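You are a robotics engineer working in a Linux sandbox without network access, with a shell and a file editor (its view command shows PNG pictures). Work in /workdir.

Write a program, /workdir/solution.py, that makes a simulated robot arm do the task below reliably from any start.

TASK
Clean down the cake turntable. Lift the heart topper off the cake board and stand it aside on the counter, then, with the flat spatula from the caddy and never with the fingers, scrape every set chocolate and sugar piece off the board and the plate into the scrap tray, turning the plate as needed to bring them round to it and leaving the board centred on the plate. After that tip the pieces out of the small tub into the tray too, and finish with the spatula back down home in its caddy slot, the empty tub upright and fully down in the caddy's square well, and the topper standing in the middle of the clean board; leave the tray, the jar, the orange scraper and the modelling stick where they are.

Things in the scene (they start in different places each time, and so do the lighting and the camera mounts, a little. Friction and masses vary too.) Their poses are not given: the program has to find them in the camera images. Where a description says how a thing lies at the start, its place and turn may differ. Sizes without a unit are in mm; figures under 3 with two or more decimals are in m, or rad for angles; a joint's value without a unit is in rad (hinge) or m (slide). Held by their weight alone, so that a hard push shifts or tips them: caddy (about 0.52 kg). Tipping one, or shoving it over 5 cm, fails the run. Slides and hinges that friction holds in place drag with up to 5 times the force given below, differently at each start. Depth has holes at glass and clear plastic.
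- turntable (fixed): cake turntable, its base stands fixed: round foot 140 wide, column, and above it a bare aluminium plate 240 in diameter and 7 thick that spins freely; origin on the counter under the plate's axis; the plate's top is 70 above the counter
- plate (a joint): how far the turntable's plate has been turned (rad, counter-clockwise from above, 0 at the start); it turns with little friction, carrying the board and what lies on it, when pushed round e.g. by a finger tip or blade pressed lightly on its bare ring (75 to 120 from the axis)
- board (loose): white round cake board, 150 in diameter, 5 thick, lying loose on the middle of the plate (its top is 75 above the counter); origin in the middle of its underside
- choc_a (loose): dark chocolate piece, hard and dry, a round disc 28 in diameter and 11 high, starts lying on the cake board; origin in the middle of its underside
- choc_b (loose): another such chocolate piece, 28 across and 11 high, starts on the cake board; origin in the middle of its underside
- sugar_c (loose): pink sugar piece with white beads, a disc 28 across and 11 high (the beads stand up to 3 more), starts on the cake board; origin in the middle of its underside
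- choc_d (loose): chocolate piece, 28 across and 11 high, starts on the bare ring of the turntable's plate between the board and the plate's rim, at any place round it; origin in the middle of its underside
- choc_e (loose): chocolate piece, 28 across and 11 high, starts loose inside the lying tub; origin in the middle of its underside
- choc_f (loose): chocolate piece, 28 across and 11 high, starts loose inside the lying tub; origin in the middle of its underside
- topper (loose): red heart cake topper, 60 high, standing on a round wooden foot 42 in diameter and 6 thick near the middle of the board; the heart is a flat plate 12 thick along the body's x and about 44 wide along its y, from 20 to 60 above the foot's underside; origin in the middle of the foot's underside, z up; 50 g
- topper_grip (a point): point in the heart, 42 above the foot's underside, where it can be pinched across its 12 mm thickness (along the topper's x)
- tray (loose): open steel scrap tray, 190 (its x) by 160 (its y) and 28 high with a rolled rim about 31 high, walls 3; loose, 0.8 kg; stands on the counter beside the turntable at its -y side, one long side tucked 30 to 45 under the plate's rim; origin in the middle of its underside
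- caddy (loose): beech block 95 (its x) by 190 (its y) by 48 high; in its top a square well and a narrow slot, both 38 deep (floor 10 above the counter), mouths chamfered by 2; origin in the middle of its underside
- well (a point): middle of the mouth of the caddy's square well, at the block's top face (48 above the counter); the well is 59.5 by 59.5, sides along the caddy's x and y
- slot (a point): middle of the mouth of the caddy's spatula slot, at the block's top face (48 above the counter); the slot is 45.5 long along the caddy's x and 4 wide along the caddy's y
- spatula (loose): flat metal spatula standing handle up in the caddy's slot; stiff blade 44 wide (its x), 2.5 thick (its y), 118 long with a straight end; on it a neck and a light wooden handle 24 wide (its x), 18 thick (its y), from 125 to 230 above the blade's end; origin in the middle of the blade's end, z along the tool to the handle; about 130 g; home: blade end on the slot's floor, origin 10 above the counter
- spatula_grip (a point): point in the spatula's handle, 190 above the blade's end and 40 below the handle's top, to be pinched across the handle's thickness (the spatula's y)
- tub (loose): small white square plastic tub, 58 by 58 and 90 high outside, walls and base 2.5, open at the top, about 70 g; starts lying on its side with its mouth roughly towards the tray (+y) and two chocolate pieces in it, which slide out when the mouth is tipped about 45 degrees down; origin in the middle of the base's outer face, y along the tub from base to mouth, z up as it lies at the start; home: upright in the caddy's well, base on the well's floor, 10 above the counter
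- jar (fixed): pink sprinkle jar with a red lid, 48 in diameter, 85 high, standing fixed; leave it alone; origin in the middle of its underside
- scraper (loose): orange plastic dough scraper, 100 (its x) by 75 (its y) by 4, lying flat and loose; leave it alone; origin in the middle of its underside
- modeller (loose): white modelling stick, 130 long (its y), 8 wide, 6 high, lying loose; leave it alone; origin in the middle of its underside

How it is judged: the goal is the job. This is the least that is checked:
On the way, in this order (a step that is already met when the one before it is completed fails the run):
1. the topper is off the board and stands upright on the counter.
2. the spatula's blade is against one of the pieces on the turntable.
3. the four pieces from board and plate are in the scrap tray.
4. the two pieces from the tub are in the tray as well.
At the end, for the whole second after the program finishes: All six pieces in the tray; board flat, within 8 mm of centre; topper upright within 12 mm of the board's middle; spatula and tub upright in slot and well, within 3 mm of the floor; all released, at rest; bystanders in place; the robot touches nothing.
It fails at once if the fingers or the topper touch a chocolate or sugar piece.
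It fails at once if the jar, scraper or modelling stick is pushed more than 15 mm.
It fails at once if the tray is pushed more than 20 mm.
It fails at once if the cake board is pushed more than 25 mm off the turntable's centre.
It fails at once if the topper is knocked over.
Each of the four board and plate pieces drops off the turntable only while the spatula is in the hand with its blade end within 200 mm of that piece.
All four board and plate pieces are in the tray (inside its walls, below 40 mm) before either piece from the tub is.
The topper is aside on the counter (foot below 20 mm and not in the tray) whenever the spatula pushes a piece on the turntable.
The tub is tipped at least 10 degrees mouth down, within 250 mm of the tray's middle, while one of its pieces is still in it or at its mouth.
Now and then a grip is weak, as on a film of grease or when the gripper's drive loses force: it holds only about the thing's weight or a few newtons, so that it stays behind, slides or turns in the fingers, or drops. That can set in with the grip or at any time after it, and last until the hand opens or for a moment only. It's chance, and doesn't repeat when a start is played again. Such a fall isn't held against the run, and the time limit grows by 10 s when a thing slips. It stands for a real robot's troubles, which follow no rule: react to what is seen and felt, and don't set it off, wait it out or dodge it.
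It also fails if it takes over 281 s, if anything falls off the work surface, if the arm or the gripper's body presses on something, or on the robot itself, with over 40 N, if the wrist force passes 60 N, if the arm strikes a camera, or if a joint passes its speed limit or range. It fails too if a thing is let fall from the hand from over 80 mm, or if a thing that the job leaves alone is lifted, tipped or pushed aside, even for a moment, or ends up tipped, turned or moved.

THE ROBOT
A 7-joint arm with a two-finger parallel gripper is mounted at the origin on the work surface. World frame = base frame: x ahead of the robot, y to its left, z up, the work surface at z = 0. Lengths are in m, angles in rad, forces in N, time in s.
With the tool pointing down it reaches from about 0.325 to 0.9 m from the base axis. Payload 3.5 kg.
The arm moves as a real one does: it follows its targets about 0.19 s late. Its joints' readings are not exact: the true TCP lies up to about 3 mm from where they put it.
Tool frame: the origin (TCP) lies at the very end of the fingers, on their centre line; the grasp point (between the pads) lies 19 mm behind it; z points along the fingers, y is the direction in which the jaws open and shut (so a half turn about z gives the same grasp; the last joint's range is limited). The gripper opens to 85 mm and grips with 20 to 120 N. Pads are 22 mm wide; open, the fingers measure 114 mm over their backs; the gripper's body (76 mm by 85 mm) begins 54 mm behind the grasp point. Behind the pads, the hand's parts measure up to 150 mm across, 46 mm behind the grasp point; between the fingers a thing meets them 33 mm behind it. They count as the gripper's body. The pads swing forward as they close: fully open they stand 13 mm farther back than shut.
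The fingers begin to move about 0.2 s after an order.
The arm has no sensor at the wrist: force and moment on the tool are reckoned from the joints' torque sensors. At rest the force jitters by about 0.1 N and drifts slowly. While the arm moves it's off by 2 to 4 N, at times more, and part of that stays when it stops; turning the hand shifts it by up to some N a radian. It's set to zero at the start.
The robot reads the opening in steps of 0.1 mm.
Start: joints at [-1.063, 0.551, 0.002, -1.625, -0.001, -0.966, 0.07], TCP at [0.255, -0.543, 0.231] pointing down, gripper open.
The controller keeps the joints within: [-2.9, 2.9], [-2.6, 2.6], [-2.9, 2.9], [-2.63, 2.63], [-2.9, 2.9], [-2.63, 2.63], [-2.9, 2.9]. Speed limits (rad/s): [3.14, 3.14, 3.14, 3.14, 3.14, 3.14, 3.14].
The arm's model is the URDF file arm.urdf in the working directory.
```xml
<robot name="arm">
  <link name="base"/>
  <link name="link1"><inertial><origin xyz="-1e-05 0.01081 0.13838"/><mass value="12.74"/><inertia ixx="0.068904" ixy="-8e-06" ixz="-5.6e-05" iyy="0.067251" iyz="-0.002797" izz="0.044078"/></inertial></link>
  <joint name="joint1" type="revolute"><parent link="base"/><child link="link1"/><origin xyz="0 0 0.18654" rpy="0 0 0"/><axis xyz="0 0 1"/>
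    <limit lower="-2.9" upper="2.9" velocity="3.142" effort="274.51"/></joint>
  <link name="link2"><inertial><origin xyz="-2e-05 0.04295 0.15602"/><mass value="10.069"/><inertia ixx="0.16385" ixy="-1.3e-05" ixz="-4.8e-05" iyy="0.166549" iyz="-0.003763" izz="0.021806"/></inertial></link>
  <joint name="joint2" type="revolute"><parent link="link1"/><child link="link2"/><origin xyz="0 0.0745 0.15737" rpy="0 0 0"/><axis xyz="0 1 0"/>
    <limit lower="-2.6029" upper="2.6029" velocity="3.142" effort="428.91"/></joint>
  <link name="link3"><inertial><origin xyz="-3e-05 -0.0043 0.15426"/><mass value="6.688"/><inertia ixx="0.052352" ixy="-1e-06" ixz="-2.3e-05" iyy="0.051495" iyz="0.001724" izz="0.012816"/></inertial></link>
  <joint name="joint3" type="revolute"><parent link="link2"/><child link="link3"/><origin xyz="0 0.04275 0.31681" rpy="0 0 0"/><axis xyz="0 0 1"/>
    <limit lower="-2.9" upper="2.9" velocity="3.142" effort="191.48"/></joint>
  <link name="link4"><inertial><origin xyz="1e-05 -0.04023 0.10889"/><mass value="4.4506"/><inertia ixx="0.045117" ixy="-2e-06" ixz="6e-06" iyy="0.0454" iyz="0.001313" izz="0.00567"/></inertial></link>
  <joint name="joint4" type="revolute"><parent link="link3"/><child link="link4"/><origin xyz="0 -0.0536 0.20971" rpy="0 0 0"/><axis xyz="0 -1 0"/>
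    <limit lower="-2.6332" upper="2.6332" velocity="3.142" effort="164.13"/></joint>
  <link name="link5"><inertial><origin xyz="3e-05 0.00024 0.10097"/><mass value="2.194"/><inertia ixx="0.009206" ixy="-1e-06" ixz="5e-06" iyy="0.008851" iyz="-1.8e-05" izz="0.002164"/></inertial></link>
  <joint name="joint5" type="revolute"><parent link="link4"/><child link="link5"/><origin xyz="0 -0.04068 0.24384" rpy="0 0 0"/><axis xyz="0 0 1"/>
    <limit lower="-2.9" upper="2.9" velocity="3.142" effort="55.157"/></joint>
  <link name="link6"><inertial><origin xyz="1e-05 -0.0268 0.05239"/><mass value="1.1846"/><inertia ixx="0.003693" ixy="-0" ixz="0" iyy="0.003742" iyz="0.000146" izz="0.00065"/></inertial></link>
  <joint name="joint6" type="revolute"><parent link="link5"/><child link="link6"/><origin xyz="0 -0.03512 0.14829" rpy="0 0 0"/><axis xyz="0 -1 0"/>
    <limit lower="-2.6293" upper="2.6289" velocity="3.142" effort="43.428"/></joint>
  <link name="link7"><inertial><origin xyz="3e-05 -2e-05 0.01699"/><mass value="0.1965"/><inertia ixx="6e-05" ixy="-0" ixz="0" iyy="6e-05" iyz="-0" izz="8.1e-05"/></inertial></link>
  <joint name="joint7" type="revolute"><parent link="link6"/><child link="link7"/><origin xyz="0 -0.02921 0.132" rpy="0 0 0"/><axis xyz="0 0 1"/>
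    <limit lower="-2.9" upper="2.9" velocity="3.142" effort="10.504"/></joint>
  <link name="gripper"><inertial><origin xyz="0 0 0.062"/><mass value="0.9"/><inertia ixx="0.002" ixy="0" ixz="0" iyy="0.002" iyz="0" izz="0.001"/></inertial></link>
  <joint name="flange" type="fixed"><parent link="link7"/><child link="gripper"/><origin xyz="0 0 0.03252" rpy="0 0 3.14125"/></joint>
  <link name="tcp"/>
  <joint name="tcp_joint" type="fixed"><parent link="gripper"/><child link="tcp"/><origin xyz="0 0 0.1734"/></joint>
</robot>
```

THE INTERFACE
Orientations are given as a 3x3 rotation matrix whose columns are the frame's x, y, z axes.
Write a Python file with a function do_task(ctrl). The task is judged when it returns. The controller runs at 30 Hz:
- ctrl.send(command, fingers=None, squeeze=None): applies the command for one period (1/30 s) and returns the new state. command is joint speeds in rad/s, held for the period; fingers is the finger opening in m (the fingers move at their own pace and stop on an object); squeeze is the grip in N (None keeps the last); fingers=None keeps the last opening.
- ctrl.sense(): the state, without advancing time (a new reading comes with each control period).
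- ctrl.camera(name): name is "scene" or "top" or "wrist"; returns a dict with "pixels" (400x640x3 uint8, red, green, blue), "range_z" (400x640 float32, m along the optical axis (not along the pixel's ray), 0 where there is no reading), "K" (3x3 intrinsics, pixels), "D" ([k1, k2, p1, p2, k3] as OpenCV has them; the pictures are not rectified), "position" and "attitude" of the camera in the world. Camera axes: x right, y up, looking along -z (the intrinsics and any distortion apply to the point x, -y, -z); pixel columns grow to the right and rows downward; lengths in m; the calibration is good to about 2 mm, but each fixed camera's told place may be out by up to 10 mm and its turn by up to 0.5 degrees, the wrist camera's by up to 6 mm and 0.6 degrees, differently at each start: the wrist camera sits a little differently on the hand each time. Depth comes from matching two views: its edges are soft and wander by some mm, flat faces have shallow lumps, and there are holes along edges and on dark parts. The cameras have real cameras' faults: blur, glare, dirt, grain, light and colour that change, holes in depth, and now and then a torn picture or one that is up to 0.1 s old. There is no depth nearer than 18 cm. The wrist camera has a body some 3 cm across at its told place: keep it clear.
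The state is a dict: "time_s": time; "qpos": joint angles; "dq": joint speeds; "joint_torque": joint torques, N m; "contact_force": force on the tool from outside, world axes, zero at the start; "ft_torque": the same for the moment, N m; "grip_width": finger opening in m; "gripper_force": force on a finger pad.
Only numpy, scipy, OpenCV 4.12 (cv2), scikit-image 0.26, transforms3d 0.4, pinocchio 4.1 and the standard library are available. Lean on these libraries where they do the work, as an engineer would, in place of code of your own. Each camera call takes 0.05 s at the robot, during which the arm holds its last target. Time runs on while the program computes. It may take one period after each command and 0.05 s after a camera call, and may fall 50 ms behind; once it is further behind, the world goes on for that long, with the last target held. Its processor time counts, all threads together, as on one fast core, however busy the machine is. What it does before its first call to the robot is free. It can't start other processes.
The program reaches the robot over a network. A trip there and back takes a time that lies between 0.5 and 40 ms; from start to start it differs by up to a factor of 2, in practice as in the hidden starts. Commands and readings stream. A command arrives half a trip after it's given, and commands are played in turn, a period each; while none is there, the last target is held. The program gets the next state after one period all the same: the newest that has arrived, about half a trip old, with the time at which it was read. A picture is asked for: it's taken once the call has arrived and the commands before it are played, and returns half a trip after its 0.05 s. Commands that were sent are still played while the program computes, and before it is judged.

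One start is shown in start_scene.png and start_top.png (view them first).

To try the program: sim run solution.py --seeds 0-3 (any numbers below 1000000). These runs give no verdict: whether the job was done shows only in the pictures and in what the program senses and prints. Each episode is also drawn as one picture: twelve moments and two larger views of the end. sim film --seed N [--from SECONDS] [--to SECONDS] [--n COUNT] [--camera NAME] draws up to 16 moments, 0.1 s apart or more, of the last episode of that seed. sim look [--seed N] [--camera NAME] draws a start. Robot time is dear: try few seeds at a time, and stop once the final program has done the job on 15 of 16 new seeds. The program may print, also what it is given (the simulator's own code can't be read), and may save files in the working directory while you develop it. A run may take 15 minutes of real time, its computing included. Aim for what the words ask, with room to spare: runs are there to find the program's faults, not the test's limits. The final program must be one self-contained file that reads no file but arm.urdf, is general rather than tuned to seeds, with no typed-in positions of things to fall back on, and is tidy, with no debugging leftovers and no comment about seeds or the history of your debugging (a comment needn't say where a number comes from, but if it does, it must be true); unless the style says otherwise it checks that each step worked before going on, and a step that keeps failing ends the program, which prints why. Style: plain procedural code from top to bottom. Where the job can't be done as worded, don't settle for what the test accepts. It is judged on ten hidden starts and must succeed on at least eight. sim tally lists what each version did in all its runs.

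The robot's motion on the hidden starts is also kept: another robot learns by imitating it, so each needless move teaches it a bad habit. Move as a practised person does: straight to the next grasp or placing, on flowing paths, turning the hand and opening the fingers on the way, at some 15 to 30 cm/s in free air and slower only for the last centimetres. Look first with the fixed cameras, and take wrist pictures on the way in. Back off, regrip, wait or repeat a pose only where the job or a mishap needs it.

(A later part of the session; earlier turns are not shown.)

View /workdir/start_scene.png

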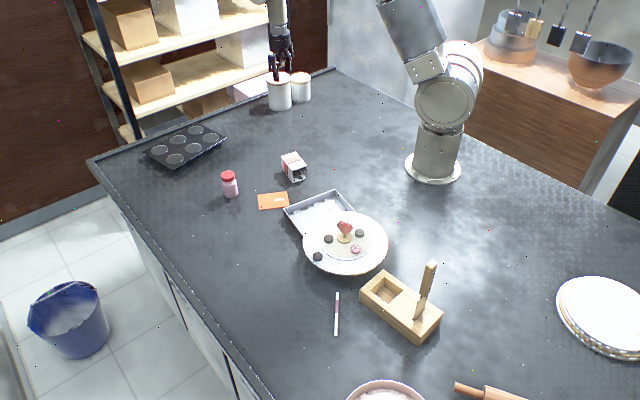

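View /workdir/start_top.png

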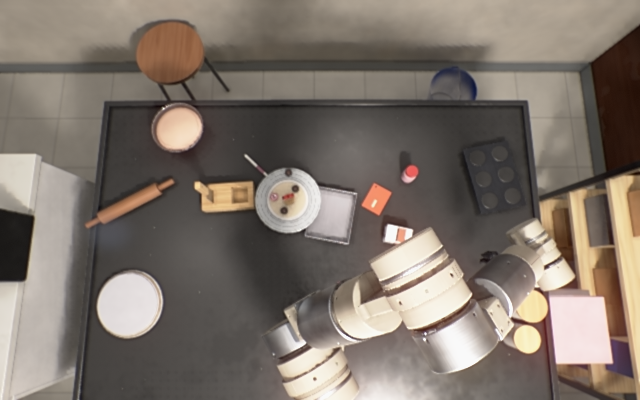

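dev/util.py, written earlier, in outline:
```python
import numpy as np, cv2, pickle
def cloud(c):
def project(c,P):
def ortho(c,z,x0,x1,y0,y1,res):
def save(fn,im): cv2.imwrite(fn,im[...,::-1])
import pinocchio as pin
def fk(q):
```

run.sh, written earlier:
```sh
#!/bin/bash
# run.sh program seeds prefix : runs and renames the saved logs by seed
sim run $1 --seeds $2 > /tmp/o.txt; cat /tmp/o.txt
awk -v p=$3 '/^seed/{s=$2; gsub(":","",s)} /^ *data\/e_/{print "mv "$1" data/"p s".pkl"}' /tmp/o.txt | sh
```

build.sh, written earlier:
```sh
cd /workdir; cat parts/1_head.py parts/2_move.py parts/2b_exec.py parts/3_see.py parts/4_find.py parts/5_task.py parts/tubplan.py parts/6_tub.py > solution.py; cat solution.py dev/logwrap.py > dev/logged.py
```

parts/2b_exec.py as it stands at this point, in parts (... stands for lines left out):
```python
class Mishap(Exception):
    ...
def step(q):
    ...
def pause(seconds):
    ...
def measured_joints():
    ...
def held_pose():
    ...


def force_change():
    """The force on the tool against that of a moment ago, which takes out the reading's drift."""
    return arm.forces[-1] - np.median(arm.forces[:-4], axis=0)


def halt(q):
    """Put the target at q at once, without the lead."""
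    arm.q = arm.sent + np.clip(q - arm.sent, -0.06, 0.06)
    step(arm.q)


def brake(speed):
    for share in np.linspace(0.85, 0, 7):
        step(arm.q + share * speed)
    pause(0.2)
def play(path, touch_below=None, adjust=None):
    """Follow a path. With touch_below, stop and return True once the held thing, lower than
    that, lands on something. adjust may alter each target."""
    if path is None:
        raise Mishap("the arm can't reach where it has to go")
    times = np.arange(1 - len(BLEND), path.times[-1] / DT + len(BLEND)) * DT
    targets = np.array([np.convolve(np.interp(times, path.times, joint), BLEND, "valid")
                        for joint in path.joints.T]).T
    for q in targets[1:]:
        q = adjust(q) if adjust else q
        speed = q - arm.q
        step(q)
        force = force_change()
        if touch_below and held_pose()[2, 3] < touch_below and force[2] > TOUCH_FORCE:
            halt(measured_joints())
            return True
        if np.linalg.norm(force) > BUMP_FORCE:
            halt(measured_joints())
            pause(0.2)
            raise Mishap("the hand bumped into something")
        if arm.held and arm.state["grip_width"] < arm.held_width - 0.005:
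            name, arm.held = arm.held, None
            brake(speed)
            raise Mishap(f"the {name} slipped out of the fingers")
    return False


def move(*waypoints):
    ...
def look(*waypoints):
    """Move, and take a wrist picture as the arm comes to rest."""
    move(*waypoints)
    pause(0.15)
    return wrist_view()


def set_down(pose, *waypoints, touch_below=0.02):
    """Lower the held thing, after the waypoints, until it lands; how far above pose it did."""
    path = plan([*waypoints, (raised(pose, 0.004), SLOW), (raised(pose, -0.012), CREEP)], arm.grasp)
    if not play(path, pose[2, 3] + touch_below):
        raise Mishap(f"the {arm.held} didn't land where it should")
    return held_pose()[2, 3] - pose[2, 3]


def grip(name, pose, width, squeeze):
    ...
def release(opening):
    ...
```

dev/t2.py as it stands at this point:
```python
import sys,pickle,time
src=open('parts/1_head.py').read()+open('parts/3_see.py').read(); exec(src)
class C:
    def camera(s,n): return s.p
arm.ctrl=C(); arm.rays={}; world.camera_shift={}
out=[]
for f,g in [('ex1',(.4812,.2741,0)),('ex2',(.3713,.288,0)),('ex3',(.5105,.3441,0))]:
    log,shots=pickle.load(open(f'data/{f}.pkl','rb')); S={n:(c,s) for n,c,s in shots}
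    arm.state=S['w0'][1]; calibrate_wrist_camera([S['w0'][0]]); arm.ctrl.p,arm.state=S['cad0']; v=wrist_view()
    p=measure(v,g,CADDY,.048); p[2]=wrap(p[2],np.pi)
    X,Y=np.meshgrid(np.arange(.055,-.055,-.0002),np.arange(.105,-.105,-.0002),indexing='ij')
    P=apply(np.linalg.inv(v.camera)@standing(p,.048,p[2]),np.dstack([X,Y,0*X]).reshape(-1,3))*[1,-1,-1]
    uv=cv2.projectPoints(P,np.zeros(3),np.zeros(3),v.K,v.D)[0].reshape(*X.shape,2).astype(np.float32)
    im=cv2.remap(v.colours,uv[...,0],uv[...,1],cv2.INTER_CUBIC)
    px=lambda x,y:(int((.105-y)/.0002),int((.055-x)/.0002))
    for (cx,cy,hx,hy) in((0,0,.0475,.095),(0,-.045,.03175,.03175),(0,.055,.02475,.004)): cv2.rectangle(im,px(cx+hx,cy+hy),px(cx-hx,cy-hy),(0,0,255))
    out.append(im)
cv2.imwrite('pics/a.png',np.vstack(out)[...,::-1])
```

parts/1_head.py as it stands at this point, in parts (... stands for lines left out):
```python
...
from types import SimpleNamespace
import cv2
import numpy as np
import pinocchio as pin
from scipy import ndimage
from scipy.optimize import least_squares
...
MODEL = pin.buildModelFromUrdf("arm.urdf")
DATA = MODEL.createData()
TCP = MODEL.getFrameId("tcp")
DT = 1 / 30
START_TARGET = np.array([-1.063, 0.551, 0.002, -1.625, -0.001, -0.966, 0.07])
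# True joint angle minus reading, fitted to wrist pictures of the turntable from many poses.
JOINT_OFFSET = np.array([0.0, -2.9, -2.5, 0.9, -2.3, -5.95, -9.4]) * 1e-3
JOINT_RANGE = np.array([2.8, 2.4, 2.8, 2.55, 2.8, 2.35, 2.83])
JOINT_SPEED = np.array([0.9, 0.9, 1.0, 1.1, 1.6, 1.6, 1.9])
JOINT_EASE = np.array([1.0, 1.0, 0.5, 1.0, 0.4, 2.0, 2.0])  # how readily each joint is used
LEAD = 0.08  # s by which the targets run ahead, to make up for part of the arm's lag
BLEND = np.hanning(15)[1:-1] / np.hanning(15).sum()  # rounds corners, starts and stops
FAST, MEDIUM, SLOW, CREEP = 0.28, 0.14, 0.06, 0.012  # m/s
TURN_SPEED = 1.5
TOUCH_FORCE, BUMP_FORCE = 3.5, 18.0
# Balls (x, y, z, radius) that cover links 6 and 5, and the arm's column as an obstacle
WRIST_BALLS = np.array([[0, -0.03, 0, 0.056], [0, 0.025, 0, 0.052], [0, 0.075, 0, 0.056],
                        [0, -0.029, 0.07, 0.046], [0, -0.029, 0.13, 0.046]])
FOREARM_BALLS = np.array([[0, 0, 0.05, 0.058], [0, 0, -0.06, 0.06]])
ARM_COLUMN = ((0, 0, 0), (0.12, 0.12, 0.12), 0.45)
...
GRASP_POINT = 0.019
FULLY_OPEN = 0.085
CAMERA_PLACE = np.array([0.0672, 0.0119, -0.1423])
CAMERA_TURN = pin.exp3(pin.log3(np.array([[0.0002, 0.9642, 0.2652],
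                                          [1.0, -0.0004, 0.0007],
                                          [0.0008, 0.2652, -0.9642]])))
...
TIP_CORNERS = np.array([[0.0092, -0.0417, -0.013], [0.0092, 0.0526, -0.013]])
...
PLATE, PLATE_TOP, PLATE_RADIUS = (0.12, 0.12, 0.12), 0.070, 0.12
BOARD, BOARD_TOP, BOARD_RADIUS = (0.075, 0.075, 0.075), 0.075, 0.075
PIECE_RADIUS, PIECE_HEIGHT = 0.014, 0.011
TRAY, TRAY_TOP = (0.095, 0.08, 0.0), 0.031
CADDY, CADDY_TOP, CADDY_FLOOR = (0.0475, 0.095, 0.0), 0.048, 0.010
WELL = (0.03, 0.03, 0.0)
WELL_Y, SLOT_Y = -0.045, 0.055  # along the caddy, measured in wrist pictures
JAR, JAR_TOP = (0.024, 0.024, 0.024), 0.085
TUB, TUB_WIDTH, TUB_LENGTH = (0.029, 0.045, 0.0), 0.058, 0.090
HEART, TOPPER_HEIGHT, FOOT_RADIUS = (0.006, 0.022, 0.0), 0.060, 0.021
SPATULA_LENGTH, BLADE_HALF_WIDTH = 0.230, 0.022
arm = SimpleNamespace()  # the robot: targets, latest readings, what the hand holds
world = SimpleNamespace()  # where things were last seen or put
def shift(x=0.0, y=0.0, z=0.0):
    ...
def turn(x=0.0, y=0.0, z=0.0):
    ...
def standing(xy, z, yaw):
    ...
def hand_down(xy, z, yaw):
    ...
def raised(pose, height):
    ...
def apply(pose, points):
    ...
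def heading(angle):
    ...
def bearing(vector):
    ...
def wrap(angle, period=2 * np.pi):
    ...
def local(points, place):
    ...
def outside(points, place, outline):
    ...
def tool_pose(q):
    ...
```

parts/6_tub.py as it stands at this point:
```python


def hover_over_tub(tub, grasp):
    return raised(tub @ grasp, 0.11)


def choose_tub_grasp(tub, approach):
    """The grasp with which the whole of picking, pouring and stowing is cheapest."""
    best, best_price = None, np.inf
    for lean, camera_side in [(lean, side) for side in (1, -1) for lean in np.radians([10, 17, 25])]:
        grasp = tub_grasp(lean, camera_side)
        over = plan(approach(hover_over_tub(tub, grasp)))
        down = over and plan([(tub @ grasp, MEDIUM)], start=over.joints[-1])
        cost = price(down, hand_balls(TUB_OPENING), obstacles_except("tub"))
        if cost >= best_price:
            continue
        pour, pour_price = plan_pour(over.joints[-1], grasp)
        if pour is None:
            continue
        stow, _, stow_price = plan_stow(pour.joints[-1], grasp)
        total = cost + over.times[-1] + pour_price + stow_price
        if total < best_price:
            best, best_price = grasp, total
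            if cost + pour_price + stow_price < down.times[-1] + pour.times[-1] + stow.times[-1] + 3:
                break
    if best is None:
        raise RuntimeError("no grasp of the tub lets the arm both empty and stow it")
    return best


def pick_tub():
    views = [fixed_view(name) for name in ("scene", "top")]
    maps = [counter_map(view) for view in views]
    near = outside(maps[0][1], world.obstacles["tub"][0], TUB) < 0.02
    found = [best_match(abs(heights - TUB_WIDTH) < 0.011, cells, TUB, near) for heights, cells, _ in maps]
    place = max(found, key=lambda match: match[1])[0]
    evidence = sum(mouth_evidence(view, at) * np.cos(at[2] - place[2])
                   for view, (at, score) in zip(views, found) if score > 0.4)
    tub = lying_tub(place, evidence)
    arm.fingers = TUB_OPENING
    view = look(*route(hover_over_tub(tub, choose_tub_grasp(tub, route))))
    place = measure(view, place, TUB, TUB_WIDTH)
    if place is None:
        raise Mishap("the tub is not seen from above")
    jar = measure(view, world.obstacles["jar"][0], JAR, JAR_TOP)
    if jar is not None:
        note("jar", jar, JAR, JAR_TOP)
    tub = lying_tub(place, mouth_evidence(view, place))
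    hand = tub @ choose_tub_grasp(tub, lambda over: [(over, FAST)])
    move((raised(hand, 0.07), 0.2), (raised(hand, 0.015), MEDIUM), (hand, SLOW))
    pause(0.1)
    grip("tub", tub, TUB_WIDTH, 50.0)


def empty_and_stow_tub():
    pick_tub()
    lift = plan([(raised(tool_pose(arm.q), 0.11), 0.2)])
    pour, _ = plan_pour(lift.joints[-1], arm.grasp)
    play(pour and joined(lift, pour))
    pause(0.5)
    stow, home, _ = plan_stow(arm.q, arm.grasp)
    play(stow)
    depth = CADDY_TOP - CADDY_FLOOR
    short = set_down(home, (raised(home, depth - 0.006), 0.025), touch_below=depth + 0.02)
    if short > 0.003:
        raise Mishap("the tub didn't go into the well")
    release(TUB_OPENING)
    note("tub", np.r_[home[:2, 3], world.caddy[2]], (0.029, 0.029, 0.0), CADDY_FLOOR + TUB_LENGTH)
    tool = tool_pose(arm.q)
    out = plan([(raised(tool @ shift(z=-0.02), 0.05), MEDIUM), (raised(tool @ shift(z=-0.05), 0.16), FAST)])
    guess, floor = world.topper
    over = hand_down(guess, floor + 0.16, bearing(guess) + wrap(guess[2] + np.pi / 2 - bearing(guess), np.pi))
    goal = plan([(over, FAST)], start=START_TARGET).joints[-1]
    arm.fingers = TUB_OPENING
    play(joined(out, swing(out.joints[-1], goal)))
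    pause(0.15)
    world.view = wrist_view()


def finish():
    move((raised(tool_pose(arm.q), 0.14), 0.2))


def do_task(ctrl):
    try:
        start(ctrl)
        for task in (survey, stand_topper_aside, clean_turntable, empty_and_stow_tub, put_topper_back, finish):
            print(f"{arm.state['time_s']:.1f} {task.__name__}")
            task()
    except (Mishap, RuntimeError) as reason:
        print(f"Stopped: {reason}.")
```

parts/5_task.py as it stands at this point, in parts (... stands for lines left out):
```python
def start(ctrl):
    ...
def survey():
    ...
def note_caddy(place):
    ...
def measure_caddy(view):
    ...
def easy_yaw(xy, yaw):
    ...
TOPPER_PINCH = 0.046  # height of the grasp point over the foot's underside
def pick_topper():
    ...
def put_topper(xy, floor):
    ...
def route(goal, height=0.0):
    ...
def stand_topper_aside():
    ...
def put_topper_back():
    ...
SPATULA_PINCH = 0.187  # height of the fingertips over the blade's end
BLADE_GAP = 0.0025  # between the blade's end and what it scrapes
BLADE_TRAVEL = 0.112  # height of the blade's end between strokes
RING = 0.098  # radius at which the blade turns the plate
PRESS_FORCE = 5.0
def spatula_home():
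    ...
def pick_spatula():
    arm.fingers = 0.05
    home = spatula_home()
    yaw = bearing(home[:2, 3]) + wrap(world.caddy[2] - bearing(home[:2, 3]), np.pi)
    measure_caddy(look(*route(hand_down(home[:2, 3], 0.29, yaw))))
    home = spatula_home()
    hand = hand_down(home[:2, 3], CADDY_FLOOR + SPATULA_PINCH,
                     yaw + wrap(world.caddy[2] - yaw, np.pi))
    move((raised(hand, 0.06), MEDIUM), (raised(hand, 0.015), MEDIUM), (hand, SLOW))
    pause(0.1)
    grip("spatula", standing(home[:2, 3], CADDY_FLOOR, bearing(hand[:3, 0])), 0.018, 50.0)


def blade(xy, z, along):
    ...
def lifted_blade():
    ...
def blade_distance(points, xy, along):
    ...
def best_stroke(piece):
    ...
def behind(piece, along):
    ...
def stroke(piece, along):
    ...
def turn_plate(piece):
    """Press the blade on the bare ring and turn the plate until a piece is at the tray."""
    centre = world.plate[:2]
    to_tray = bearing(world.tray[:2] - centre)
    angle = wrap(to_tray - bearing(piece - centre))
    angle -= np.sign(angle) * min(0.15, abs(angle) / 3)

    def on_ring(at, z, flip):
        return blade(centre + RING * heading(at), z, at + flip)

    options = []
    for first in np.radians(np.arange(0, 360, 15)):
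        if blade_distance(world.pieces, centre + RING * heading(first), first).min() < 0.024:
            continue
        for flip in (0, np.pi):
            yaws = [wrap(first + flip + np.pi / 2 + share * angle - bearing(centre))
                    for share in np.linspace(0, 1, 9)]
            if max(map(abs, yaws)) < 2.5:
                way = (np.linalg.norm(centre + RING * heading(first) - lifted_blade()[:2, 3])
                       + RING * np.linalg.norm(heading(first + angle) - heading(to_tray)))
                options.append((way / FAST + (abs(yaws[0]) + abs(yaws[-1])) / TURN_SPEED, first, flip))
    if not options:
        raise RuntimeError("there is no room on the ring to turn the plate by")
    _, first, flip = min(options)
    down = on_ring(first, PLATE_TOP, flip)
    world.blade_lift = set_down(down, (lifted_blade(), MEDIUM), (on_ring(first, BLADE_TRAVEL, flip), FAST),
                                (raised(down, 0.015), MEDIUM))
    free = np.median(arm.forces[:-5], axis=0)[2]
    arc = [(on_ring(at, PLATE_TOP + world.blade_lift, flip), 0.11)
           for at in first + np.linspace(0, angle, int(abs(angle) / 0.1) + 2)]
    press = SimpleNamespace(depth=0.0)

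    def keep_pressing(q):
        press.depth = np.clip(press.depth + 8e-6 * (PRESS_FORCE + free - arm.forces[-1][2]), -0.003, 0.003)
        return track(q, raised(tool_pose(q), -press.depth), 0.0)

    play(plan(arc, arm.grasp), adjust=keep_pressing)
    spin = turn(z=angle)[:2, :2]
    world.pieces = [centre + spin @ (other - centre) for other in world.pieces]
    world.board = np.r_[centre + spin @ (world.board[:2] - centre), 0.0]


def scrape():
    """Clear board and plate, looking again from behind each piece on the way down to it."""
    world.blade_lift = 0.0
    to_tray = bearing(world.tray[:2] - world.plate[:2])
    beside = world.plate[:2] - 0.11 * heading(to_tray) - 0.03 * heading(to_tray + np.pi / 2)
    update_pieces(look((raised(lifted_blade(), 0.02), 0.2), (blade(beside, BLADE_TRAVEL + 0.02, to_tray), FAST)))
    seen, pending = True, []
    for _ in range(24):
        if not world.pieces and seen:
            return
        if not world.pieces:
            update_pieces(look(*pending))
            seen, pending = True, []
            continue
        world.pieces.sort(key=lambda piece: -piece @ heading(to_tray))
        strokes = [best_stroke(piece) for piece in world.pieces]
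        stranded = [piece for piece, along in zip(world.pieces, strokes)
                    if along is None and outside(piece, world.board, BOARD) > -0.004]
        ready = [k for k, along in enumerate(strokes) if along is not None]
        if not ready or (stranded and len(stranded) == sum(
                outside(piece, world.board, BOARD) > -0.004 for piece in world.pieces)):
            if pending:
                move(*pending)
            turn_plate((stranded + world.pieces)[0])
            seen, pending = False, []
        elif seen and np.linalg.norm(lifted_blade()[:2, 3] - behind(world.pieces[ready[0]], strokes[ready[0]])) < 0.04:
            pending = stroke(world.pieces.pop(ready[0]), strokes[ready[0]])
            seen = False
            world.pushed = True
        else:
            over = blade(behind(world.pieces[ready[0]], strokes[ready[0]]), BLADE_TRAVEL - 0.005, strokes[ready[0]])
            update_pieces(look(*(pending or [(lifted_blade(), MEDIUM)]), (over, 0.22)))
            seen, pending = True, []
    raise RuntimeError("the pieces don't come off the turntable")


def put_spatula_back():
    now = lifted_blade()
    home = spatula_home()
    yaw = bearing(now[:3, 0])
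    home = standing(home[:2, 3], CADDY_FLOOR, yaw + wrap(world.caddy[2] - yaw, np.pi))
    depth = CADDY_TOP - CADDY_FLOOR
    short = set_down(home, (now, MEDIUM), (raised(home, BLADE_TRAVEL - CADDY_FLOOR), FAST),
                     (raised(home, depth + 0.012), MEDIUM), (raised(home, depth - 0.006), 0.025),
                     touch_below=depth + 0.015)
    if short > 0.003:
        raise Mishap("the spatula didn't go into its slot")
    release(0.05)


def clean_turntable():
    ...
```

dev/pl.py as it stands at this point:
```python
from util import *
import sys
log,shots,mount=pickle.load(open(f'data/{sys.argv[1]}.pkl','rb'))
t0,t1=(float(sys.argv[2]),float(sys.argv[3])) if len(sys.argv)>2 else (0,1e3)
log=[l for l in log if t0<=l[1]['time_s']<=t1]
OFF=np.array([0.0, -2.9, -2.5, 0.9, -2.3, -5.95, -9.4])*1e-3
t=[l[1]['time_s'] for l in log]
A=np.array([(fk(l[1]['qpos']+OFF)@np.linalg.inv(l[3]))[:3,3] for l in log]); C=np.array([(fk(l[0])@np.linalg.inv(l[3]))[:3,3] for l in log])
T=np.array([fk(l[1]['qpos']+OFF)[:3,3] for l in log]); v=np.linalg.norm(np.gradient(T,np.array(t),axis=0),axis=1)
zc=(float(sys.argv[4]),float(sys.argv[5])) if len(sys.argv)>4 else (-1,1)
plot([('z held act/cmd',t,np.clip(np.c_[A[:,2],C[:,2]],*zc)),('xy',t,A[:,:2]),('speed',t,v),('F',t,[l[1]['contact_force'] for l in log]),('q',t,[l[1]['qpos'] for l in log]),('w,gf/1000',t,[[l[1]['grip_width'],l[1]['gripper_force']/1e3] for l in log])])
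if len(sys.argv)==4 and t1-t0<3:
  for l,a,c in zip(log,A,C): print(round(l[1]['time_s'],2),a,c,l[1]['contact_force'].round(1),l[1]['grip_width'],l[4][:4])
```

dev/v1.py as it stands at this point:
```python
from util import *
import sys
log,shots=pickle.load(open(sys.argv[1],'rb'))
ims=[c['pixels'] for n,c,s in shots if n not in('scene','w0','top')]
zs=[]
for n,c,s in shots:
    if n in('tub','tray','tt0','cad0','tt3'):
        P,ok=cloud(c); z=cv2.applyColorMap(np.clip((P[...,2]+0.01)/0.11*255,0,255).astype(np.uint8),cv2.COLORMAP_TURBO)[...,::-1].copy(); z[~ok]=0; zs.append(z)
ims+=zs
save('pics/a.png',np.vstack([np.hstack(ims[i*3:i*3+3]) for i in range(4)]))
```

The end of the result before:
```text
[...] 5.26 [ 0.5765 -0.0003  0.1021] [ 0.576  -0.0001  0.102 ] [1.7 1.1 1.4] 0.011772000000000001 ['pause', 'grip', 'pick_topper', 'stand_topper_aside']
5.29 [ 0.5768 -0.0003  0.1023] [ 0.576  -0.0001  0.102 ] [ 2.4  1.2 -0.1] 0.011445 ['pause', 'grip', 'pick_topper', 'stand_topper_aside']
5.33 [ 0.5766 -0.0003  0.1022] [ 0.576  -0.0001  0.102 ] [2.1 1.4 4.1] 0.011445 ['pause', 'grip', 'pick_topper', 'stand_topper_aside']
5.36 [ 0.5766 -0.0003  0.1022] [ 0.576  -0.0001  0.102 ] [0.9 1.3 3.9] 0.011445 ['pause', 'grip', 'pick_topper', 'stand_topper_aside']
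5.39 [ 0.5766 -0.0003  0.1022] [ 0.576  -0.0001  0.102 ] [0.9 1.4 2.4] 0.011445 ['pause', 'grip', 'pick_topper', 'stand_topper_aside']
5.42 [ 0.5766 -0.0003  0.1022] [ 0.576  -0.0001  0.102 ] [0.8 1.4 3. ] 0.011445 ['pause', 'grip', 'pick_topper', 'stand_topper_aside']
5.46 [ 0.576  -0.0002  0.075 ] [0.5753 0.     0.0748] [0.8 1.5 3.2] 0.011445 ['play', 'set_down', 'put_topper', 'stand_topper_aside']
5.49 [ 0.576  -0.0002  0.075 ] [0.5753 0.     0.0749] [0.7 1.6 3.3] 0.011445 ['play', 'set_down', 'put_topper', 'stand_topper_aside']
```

```bash
cd /workdir; python3 - <<'E'
import re
s=open('parts/2b_exec.py').read()
s=s.replace('''def halt(q):
    """Put the target at q at once, without the lead."""
    arm.q = arm.sent + np.clip(q - arm.sent, -0.06, 0.06)
    step(arm.q)
''','''def nudged(q, offset):
    """Joints that put the tool a small offset from where q does."""
    jacobian = pin.computeFrameJacobian(MODEL, DATA, q, TCP, pin.LOCAL_WORLD_ALIGNED)
    return q + np.linalg.pinv(jacobian)[:, :3] @ offset


def halt(q):
    """Put the target at q at once, without the lead."""
    arm.q = arm.sent + np.clip(q - arm.sent, -0.06, 0.06)
    step(arm.q)
''')
s=s.replace('''force[2] > TOUCH_FORCE:
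            halt(measured_joints())''','''force[2] > TOUCH_FORCE:
            halt(nudged(q, [0, 0, held_pose()[2, 3] - (tool_pose(q) @ np.linalg.inv(arm.grasp))[2, 3]]))''')
s=s.replace('''    if path is None:
        raise Mishap("the arm can't reach where it has to go")
''','''    if path is None:
        raise Mishap("the arm can't reach where it has to go")
    arm.forces = arm.forces[-1:] * 16
''')
a=s.index("def set_down"); b=s.index("def grip")
s=s[:a]+'''def steer_over(pose):
    """An adjustment that takes out the sideways lag once the held thing goes straight down."""
    offset = np.zeros(3)

    def adjust(q):
        wanted, actual = (tool_pose(q) @ np.linalg.inv(arm.grasp))[:2, 3], held_pose()[:2, 3]
        if np.linalg.norm(wanted - pose[:2, 3]) < 1e-4 and np.linalg.norm(wanted - actual) < 0.002:
            offset[:2] = np.clip(offset[:2] + 0.15 * (wanted - actual), -0.002, 0.002)
        return nudged(q, offset)
    return adjust


def set_down(pose, *waypoints, touch_below=0.02):
    """Lower the held thing, after the waypoints, until it lands; how far above pose it did."""
    path = plan([*waypoints, (raised(pose, 0.006), SLOW), (raised(pose, 0.001), 0.02),
                 (raised(pose, -0.012), CREEP)], arm.grasp)
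    if not play(path, pose[2, 3] + touch_below, steer_over(pose)):
        raise Mishap(f"the {arm.held} didn't land where it should")
    return held_pose()[2, 3] - pose[2, 3]


def insert(home, *waypoints):
    """Lower the held thing into the caddy, gently through the mouth; True if it reaches the floor."""
    mouth = raised(home, CADDY_TOP - CADDY_FLOOR)
    return set_down(home, *waypoints, (raised(mouth, 0.015), MEDIUM), (raised(mouth, 0.002), 0.04),
                    (raised(mouth, -0.003), 0.009), touch_below=0.055) < 0.003


'''+s[b:]
open('parts/2b_exec.py','w').write(s)
s=open('parts/1_head.py').read()
s=s.replace("0.06, 0.012  # m/s","0.06, 0.005  # m/s"); open('parts/1_head.py','w').write(s)
s=open('parts/5_task.py').read()
a=s.index("    depth = CADDY_TOP"); b=s.index('        raise Mishap("the spatula didn')
s=s[:a]+"    if not insert(home, (now, MEDIUM), (raised(home, BLADE_TRAVEL - CADDY_FLOOR), FAST)):\n"+s[b:]
s=s.replace("0.018, 50.0","0.018, 40.0").replace("8e-6 *","4e-6 *").replace("return track(q, raised(tool_pose(q), -press.depth), 0.0)","return nudged(q, [0, 0, -press.depth])")
s=s.replace("    free = np.median(arm.forces[:-5], axis=0)[2]\n","    free = np.median(arm.forces[:-5], axis=0)[2]\n    print('blade lift',world.blade_lift,'angle',angle)\n")
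s=s.replace("    for _ in range(24):\n","    for _ in range(24):\n        print(round(arm.state['time_s'],1),seen,[(round(np.hypot(*(p-world.plate[:2]))*1e3),round(np.degrees(wrap(bearing(p-world.plate[:2])-to_tray)))) for p in world.pieces])\n")
open('parts/5_task.py','w').write(s)
s=open('parts/6_tub.py').read()
a=s.index("    depth = CADDY_TOP"); b=s.index('        raise Mishap("the tub didn')
s=s[:a]+"    if not insert(home):\n"+s[b:]
s=s.replace("TUB_WIDTH, 50.0","TUB_WIDTH, 40.0")
open('parts/6_tub.py','w').write(s)
E
sh dev/build.sh; dev/run.sh dev/logged.py 2 r; python3 dev/pl.py r2
```

View /workdir/pics/p.png

```text
seed 2: ran (52.48 s, 0.72 s of it while the program computed)
  peaks (forces smoothed over 0.04 s; joint_speed as a share of its limit): {'wrist_N': 15.29, 'joint_speed': 0.57}
  printed:
    0.0 survey
    3.0 stand_topper_aside
    8.4 clean_turntable
    15.1 True [(47, -175), (101, 69), (51, -82), (50, 101)]
    blade lift 5.807062778620531e-05 angle -1.0466178417432268
    17.9 False [(101, 9), (51, -142), (50, 41), (47, 125)]
    19.4 True [(51, 42), (45, 125), (51, -143), (101, 9)]
    19.4 False [(51, 42), (45, 125), (51, -143)]
    21.7 True [(50, 41), (45, 125), (51, -143)]
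    21.7 False [(45, 125), (51, -143)]
    24.9 True [(51, -143), (47, 126)]
    24.9 False [(51, -143)]
    29.0 True [(51, -143)]
    29.0 False []
    32.4 True []
    37.0 empty_and_stow_tub
    Stopped: the tub didn't go into the well.
    data/e_1799221302169243.pkl
seed 2 drawn, picture: /workdir/pics/film_22_2.png
1 run
```

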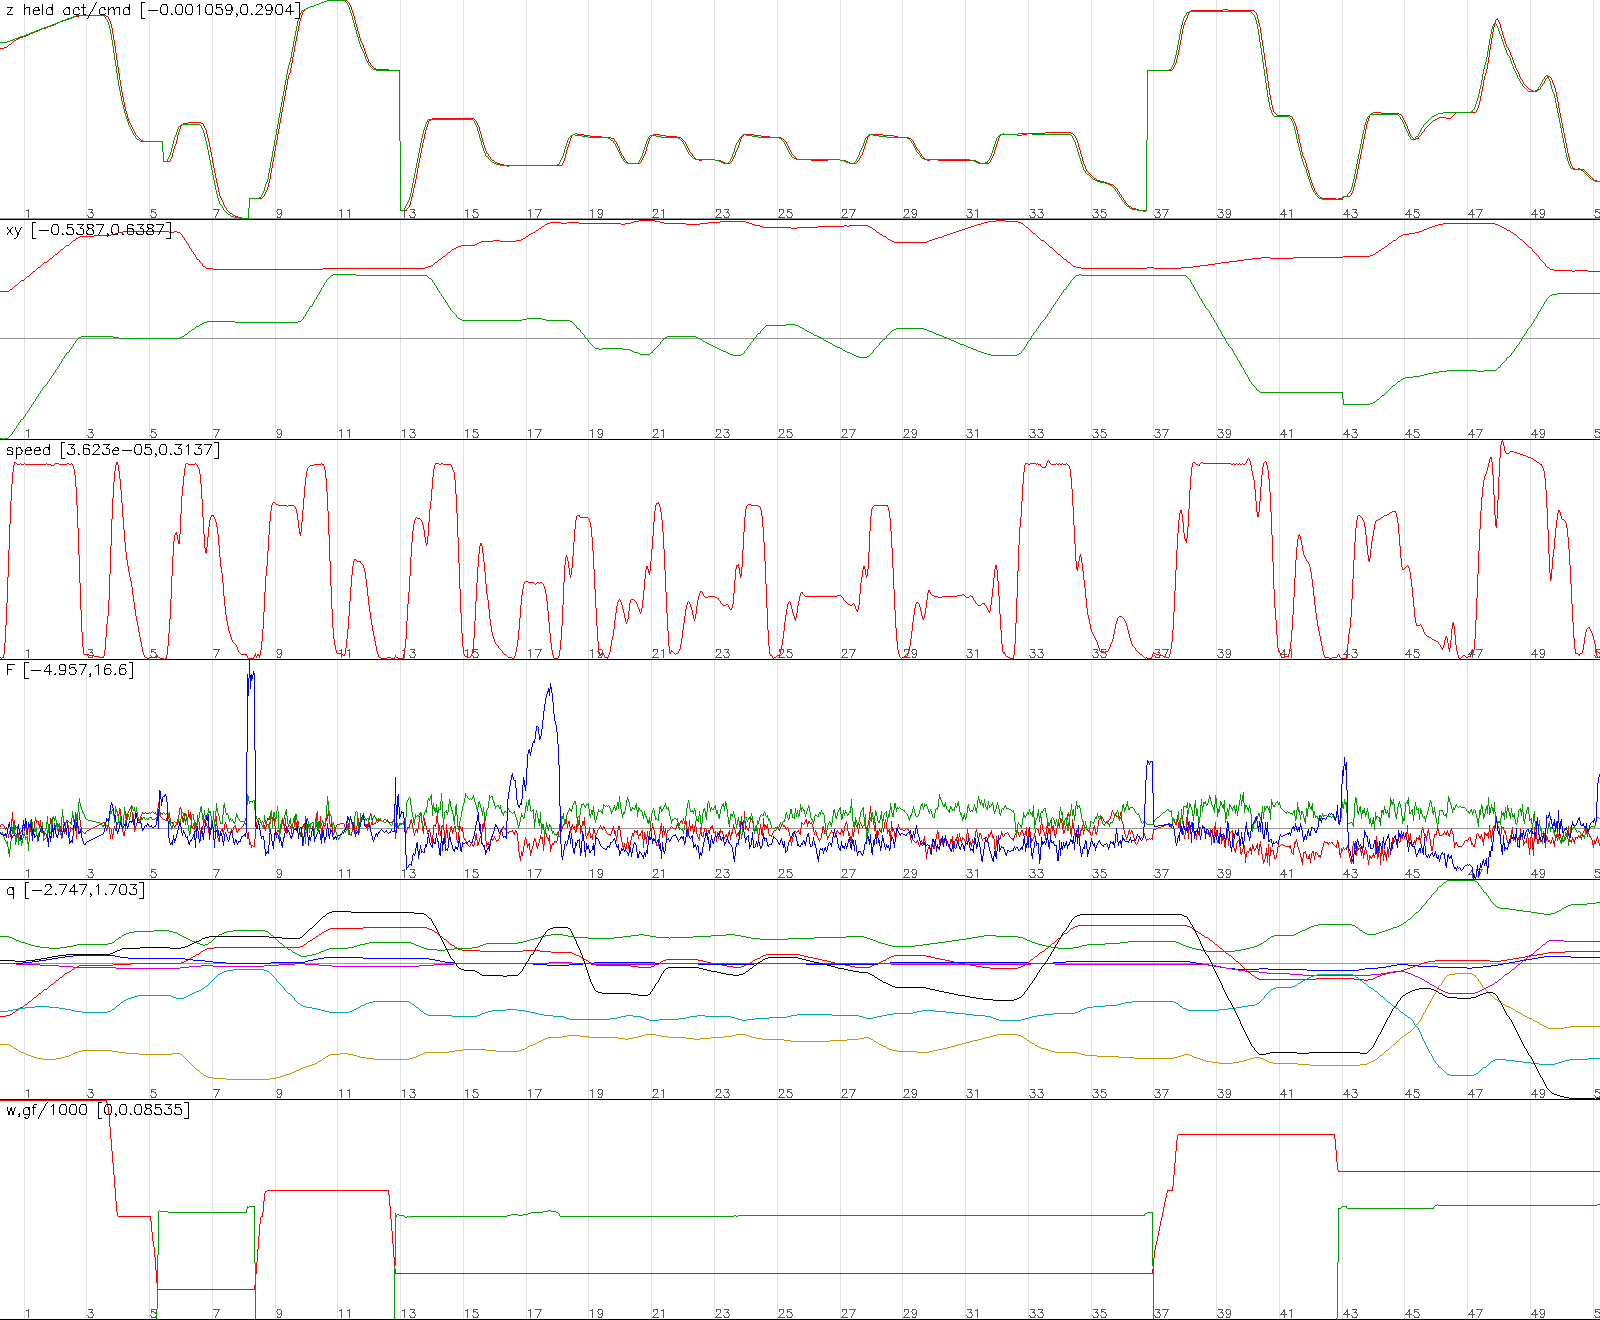

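```bash
cd /workdir; python3 dev/pl.py r2 50.2 51.5 | cut -c1-90 | tail -22; cat > dev/sh.py <<'E'
from util import *
import sys
log,shots,mount=pickle.load(open(f'data/{sys.argv[1]}.pkl','rb'))
t0,t1=(float(sys.argv[2]),float(sys.argv[3])) if len(sys.argv)>2 else (1,1e3)
ims=[]
for n,c,s,held,g,w,who in shots:
    if not t0<=s['time_s']<=t1 or (n!='wrist' and len(sys.argv)<5): continue
    P,ok=cloud(c); z=cv2.applyColorMap(np.clip((P[...,2]+0.01)/0.16*255,0,255).astype(np.uint8),cv2.COLORMAP_TURBO)[...,::-1].copy(); z[~ok]=0
    im=c['pixels'].copy(); cv2.putText(im,f"{s['time_s']:.1f} {who}",(5,390),0,.6,(0,255,0),2); ims.append(np.hstack([im,z]))
ims=ims[:12]
if len(ims)%2: ims.append(ims[0]*0)
o=np.vstack([np.hstack(ims[i:i+2]) for i in range(0,len(ims),2)]); save('pics/a.png',cv2.resize(o,None,fx=.75,fy=.75,interpolation=cv2.INTER_AREA))
E
python3 dev/sh.py r2; sim film --seed 2 --from 42 --to 52.4 --n 16
```

View /workdir/pics/film_22_2.png

View /workdir/pics/a.png

```text
50.48 [0.3649 0.2426 0.0655] [0.3646 0.2431 0.065 ] [-1.  -0.4  0.6] 0.057443 ['play', 'se
50.52 [0.3652 0.2427 0.0656] [0.3646 0.2432 0.0649] [-0.7 -0.3  1. ] 0.057443 ['play', 'se
50.55 [0.3654 0.2428 0.0655] [0.3645 0.2432 0.0647] [-0.9 -0.3  1.1] 0.057443 ['play', 'se
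50.58 [0.3654 0.2429 0.0653] [0.3644 0.2433 0.0643] [-0.6 -0.4  0.5] 0.057443 ['play', 'se
50.62 [0.3653 0.243  0.065 ] [0.3643 0.2433 0.0638] [-1.1 -0.6  0.3] 0.057443 ['play', 'se
50.65 [0.3653 0.2431 0.0648] [0.3642 0.2433 0.063 ] [-0.7 -0.8  0.3] 0.057443 ['play', 'se
50.68 [0.3654 0.2433 0.0644] [0.3641 0.2433 0.0621] [-0.3 -0.6  0.5] 0.057443 ['play', 'se
50.72 [0.3653 0.2433 0.0637] [0.3639 0.2433 0.0609] [-0.2 -0.9  0.1] 0.057443 ['play', 'se
50.75 [0.3651 0.2433 0.0626] [0.3638 0.2433 0.0597] [-0.  -0.4 -0. ] 0.057443 ['play', 'se
50.78 [0.3649 0.2433 0.0613] [0.3637 0.2432 0.0583] [-0.2  0.1  0.5] 0.057443 ['play', 'se
50.82 [0.3646 0.2432 0.0599] [0.3637 0.2432 0.057 ] [-0.8 -0.4 -0.3] 0.057443 ['play', 'se
50.85 [0.3644 0.2432 0.0584] [0.3636 0.2431 0.0556] [-0.2 -0.4 -0.3] 0.057443 ['play', 'se
50.88 [0.3641 0.2431 0.0569] [0.3636 0.2431 0.0544] [-0.8 -0.   0.2] 0.057443 ['play', 'se
50.92 [0.3639 0.243  0.0555] [0.3636 0.2431 0.0532] [-0.8  0.1  0.4] 0.057443 ['play', 'se
50.95 [0.3638 0.243  0.0541] [0.3637 0.2431 0.0521] [-1.   0.2  0.6] 0.057443 ['play', 'se
50.98 [0.3638 0.2429 0.0528] [0.3638 0.2431 0.0512] [-1.3  0.2  0.7] 0.057443 ['play', 'se
51.02 [0.3638 0.2429 0.0518] [0.3639 0.2431 0.0505] [-1.8  0.2  0.6] 0.057443 ['play', 'se
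51.05 [0.3638 0.2429 0.0508] [0.364  0.2431 0.0498] [-1.2  0.1  1. ] 0.057443 ['play', 'se
51.08 [0.364  0.2429 0.0501] [0.3641 0.2431 0.0493] [-1.5  0.4  0.5] 0.057443 ['play', 'se
51.12 [0.364  0.2429 0.0495] [0.3642 0.2431 0.0489] [-1.1  0.9  1. ] 0.057443 ['play', 'se
51.15 [0.364  0.2429 0.0495] [0.3643 0.2431 0.0486] [-0.8  1.   4.2] 0.057443 ['play', 'se
51.18 [0.3641 0.2429 0.0495] [0.3644 0.2431 0.0495] [-1.7  1.   5.4] 0.057443 ['halt', 'pl
picture: /workdir/pics/part_0_2.png
```

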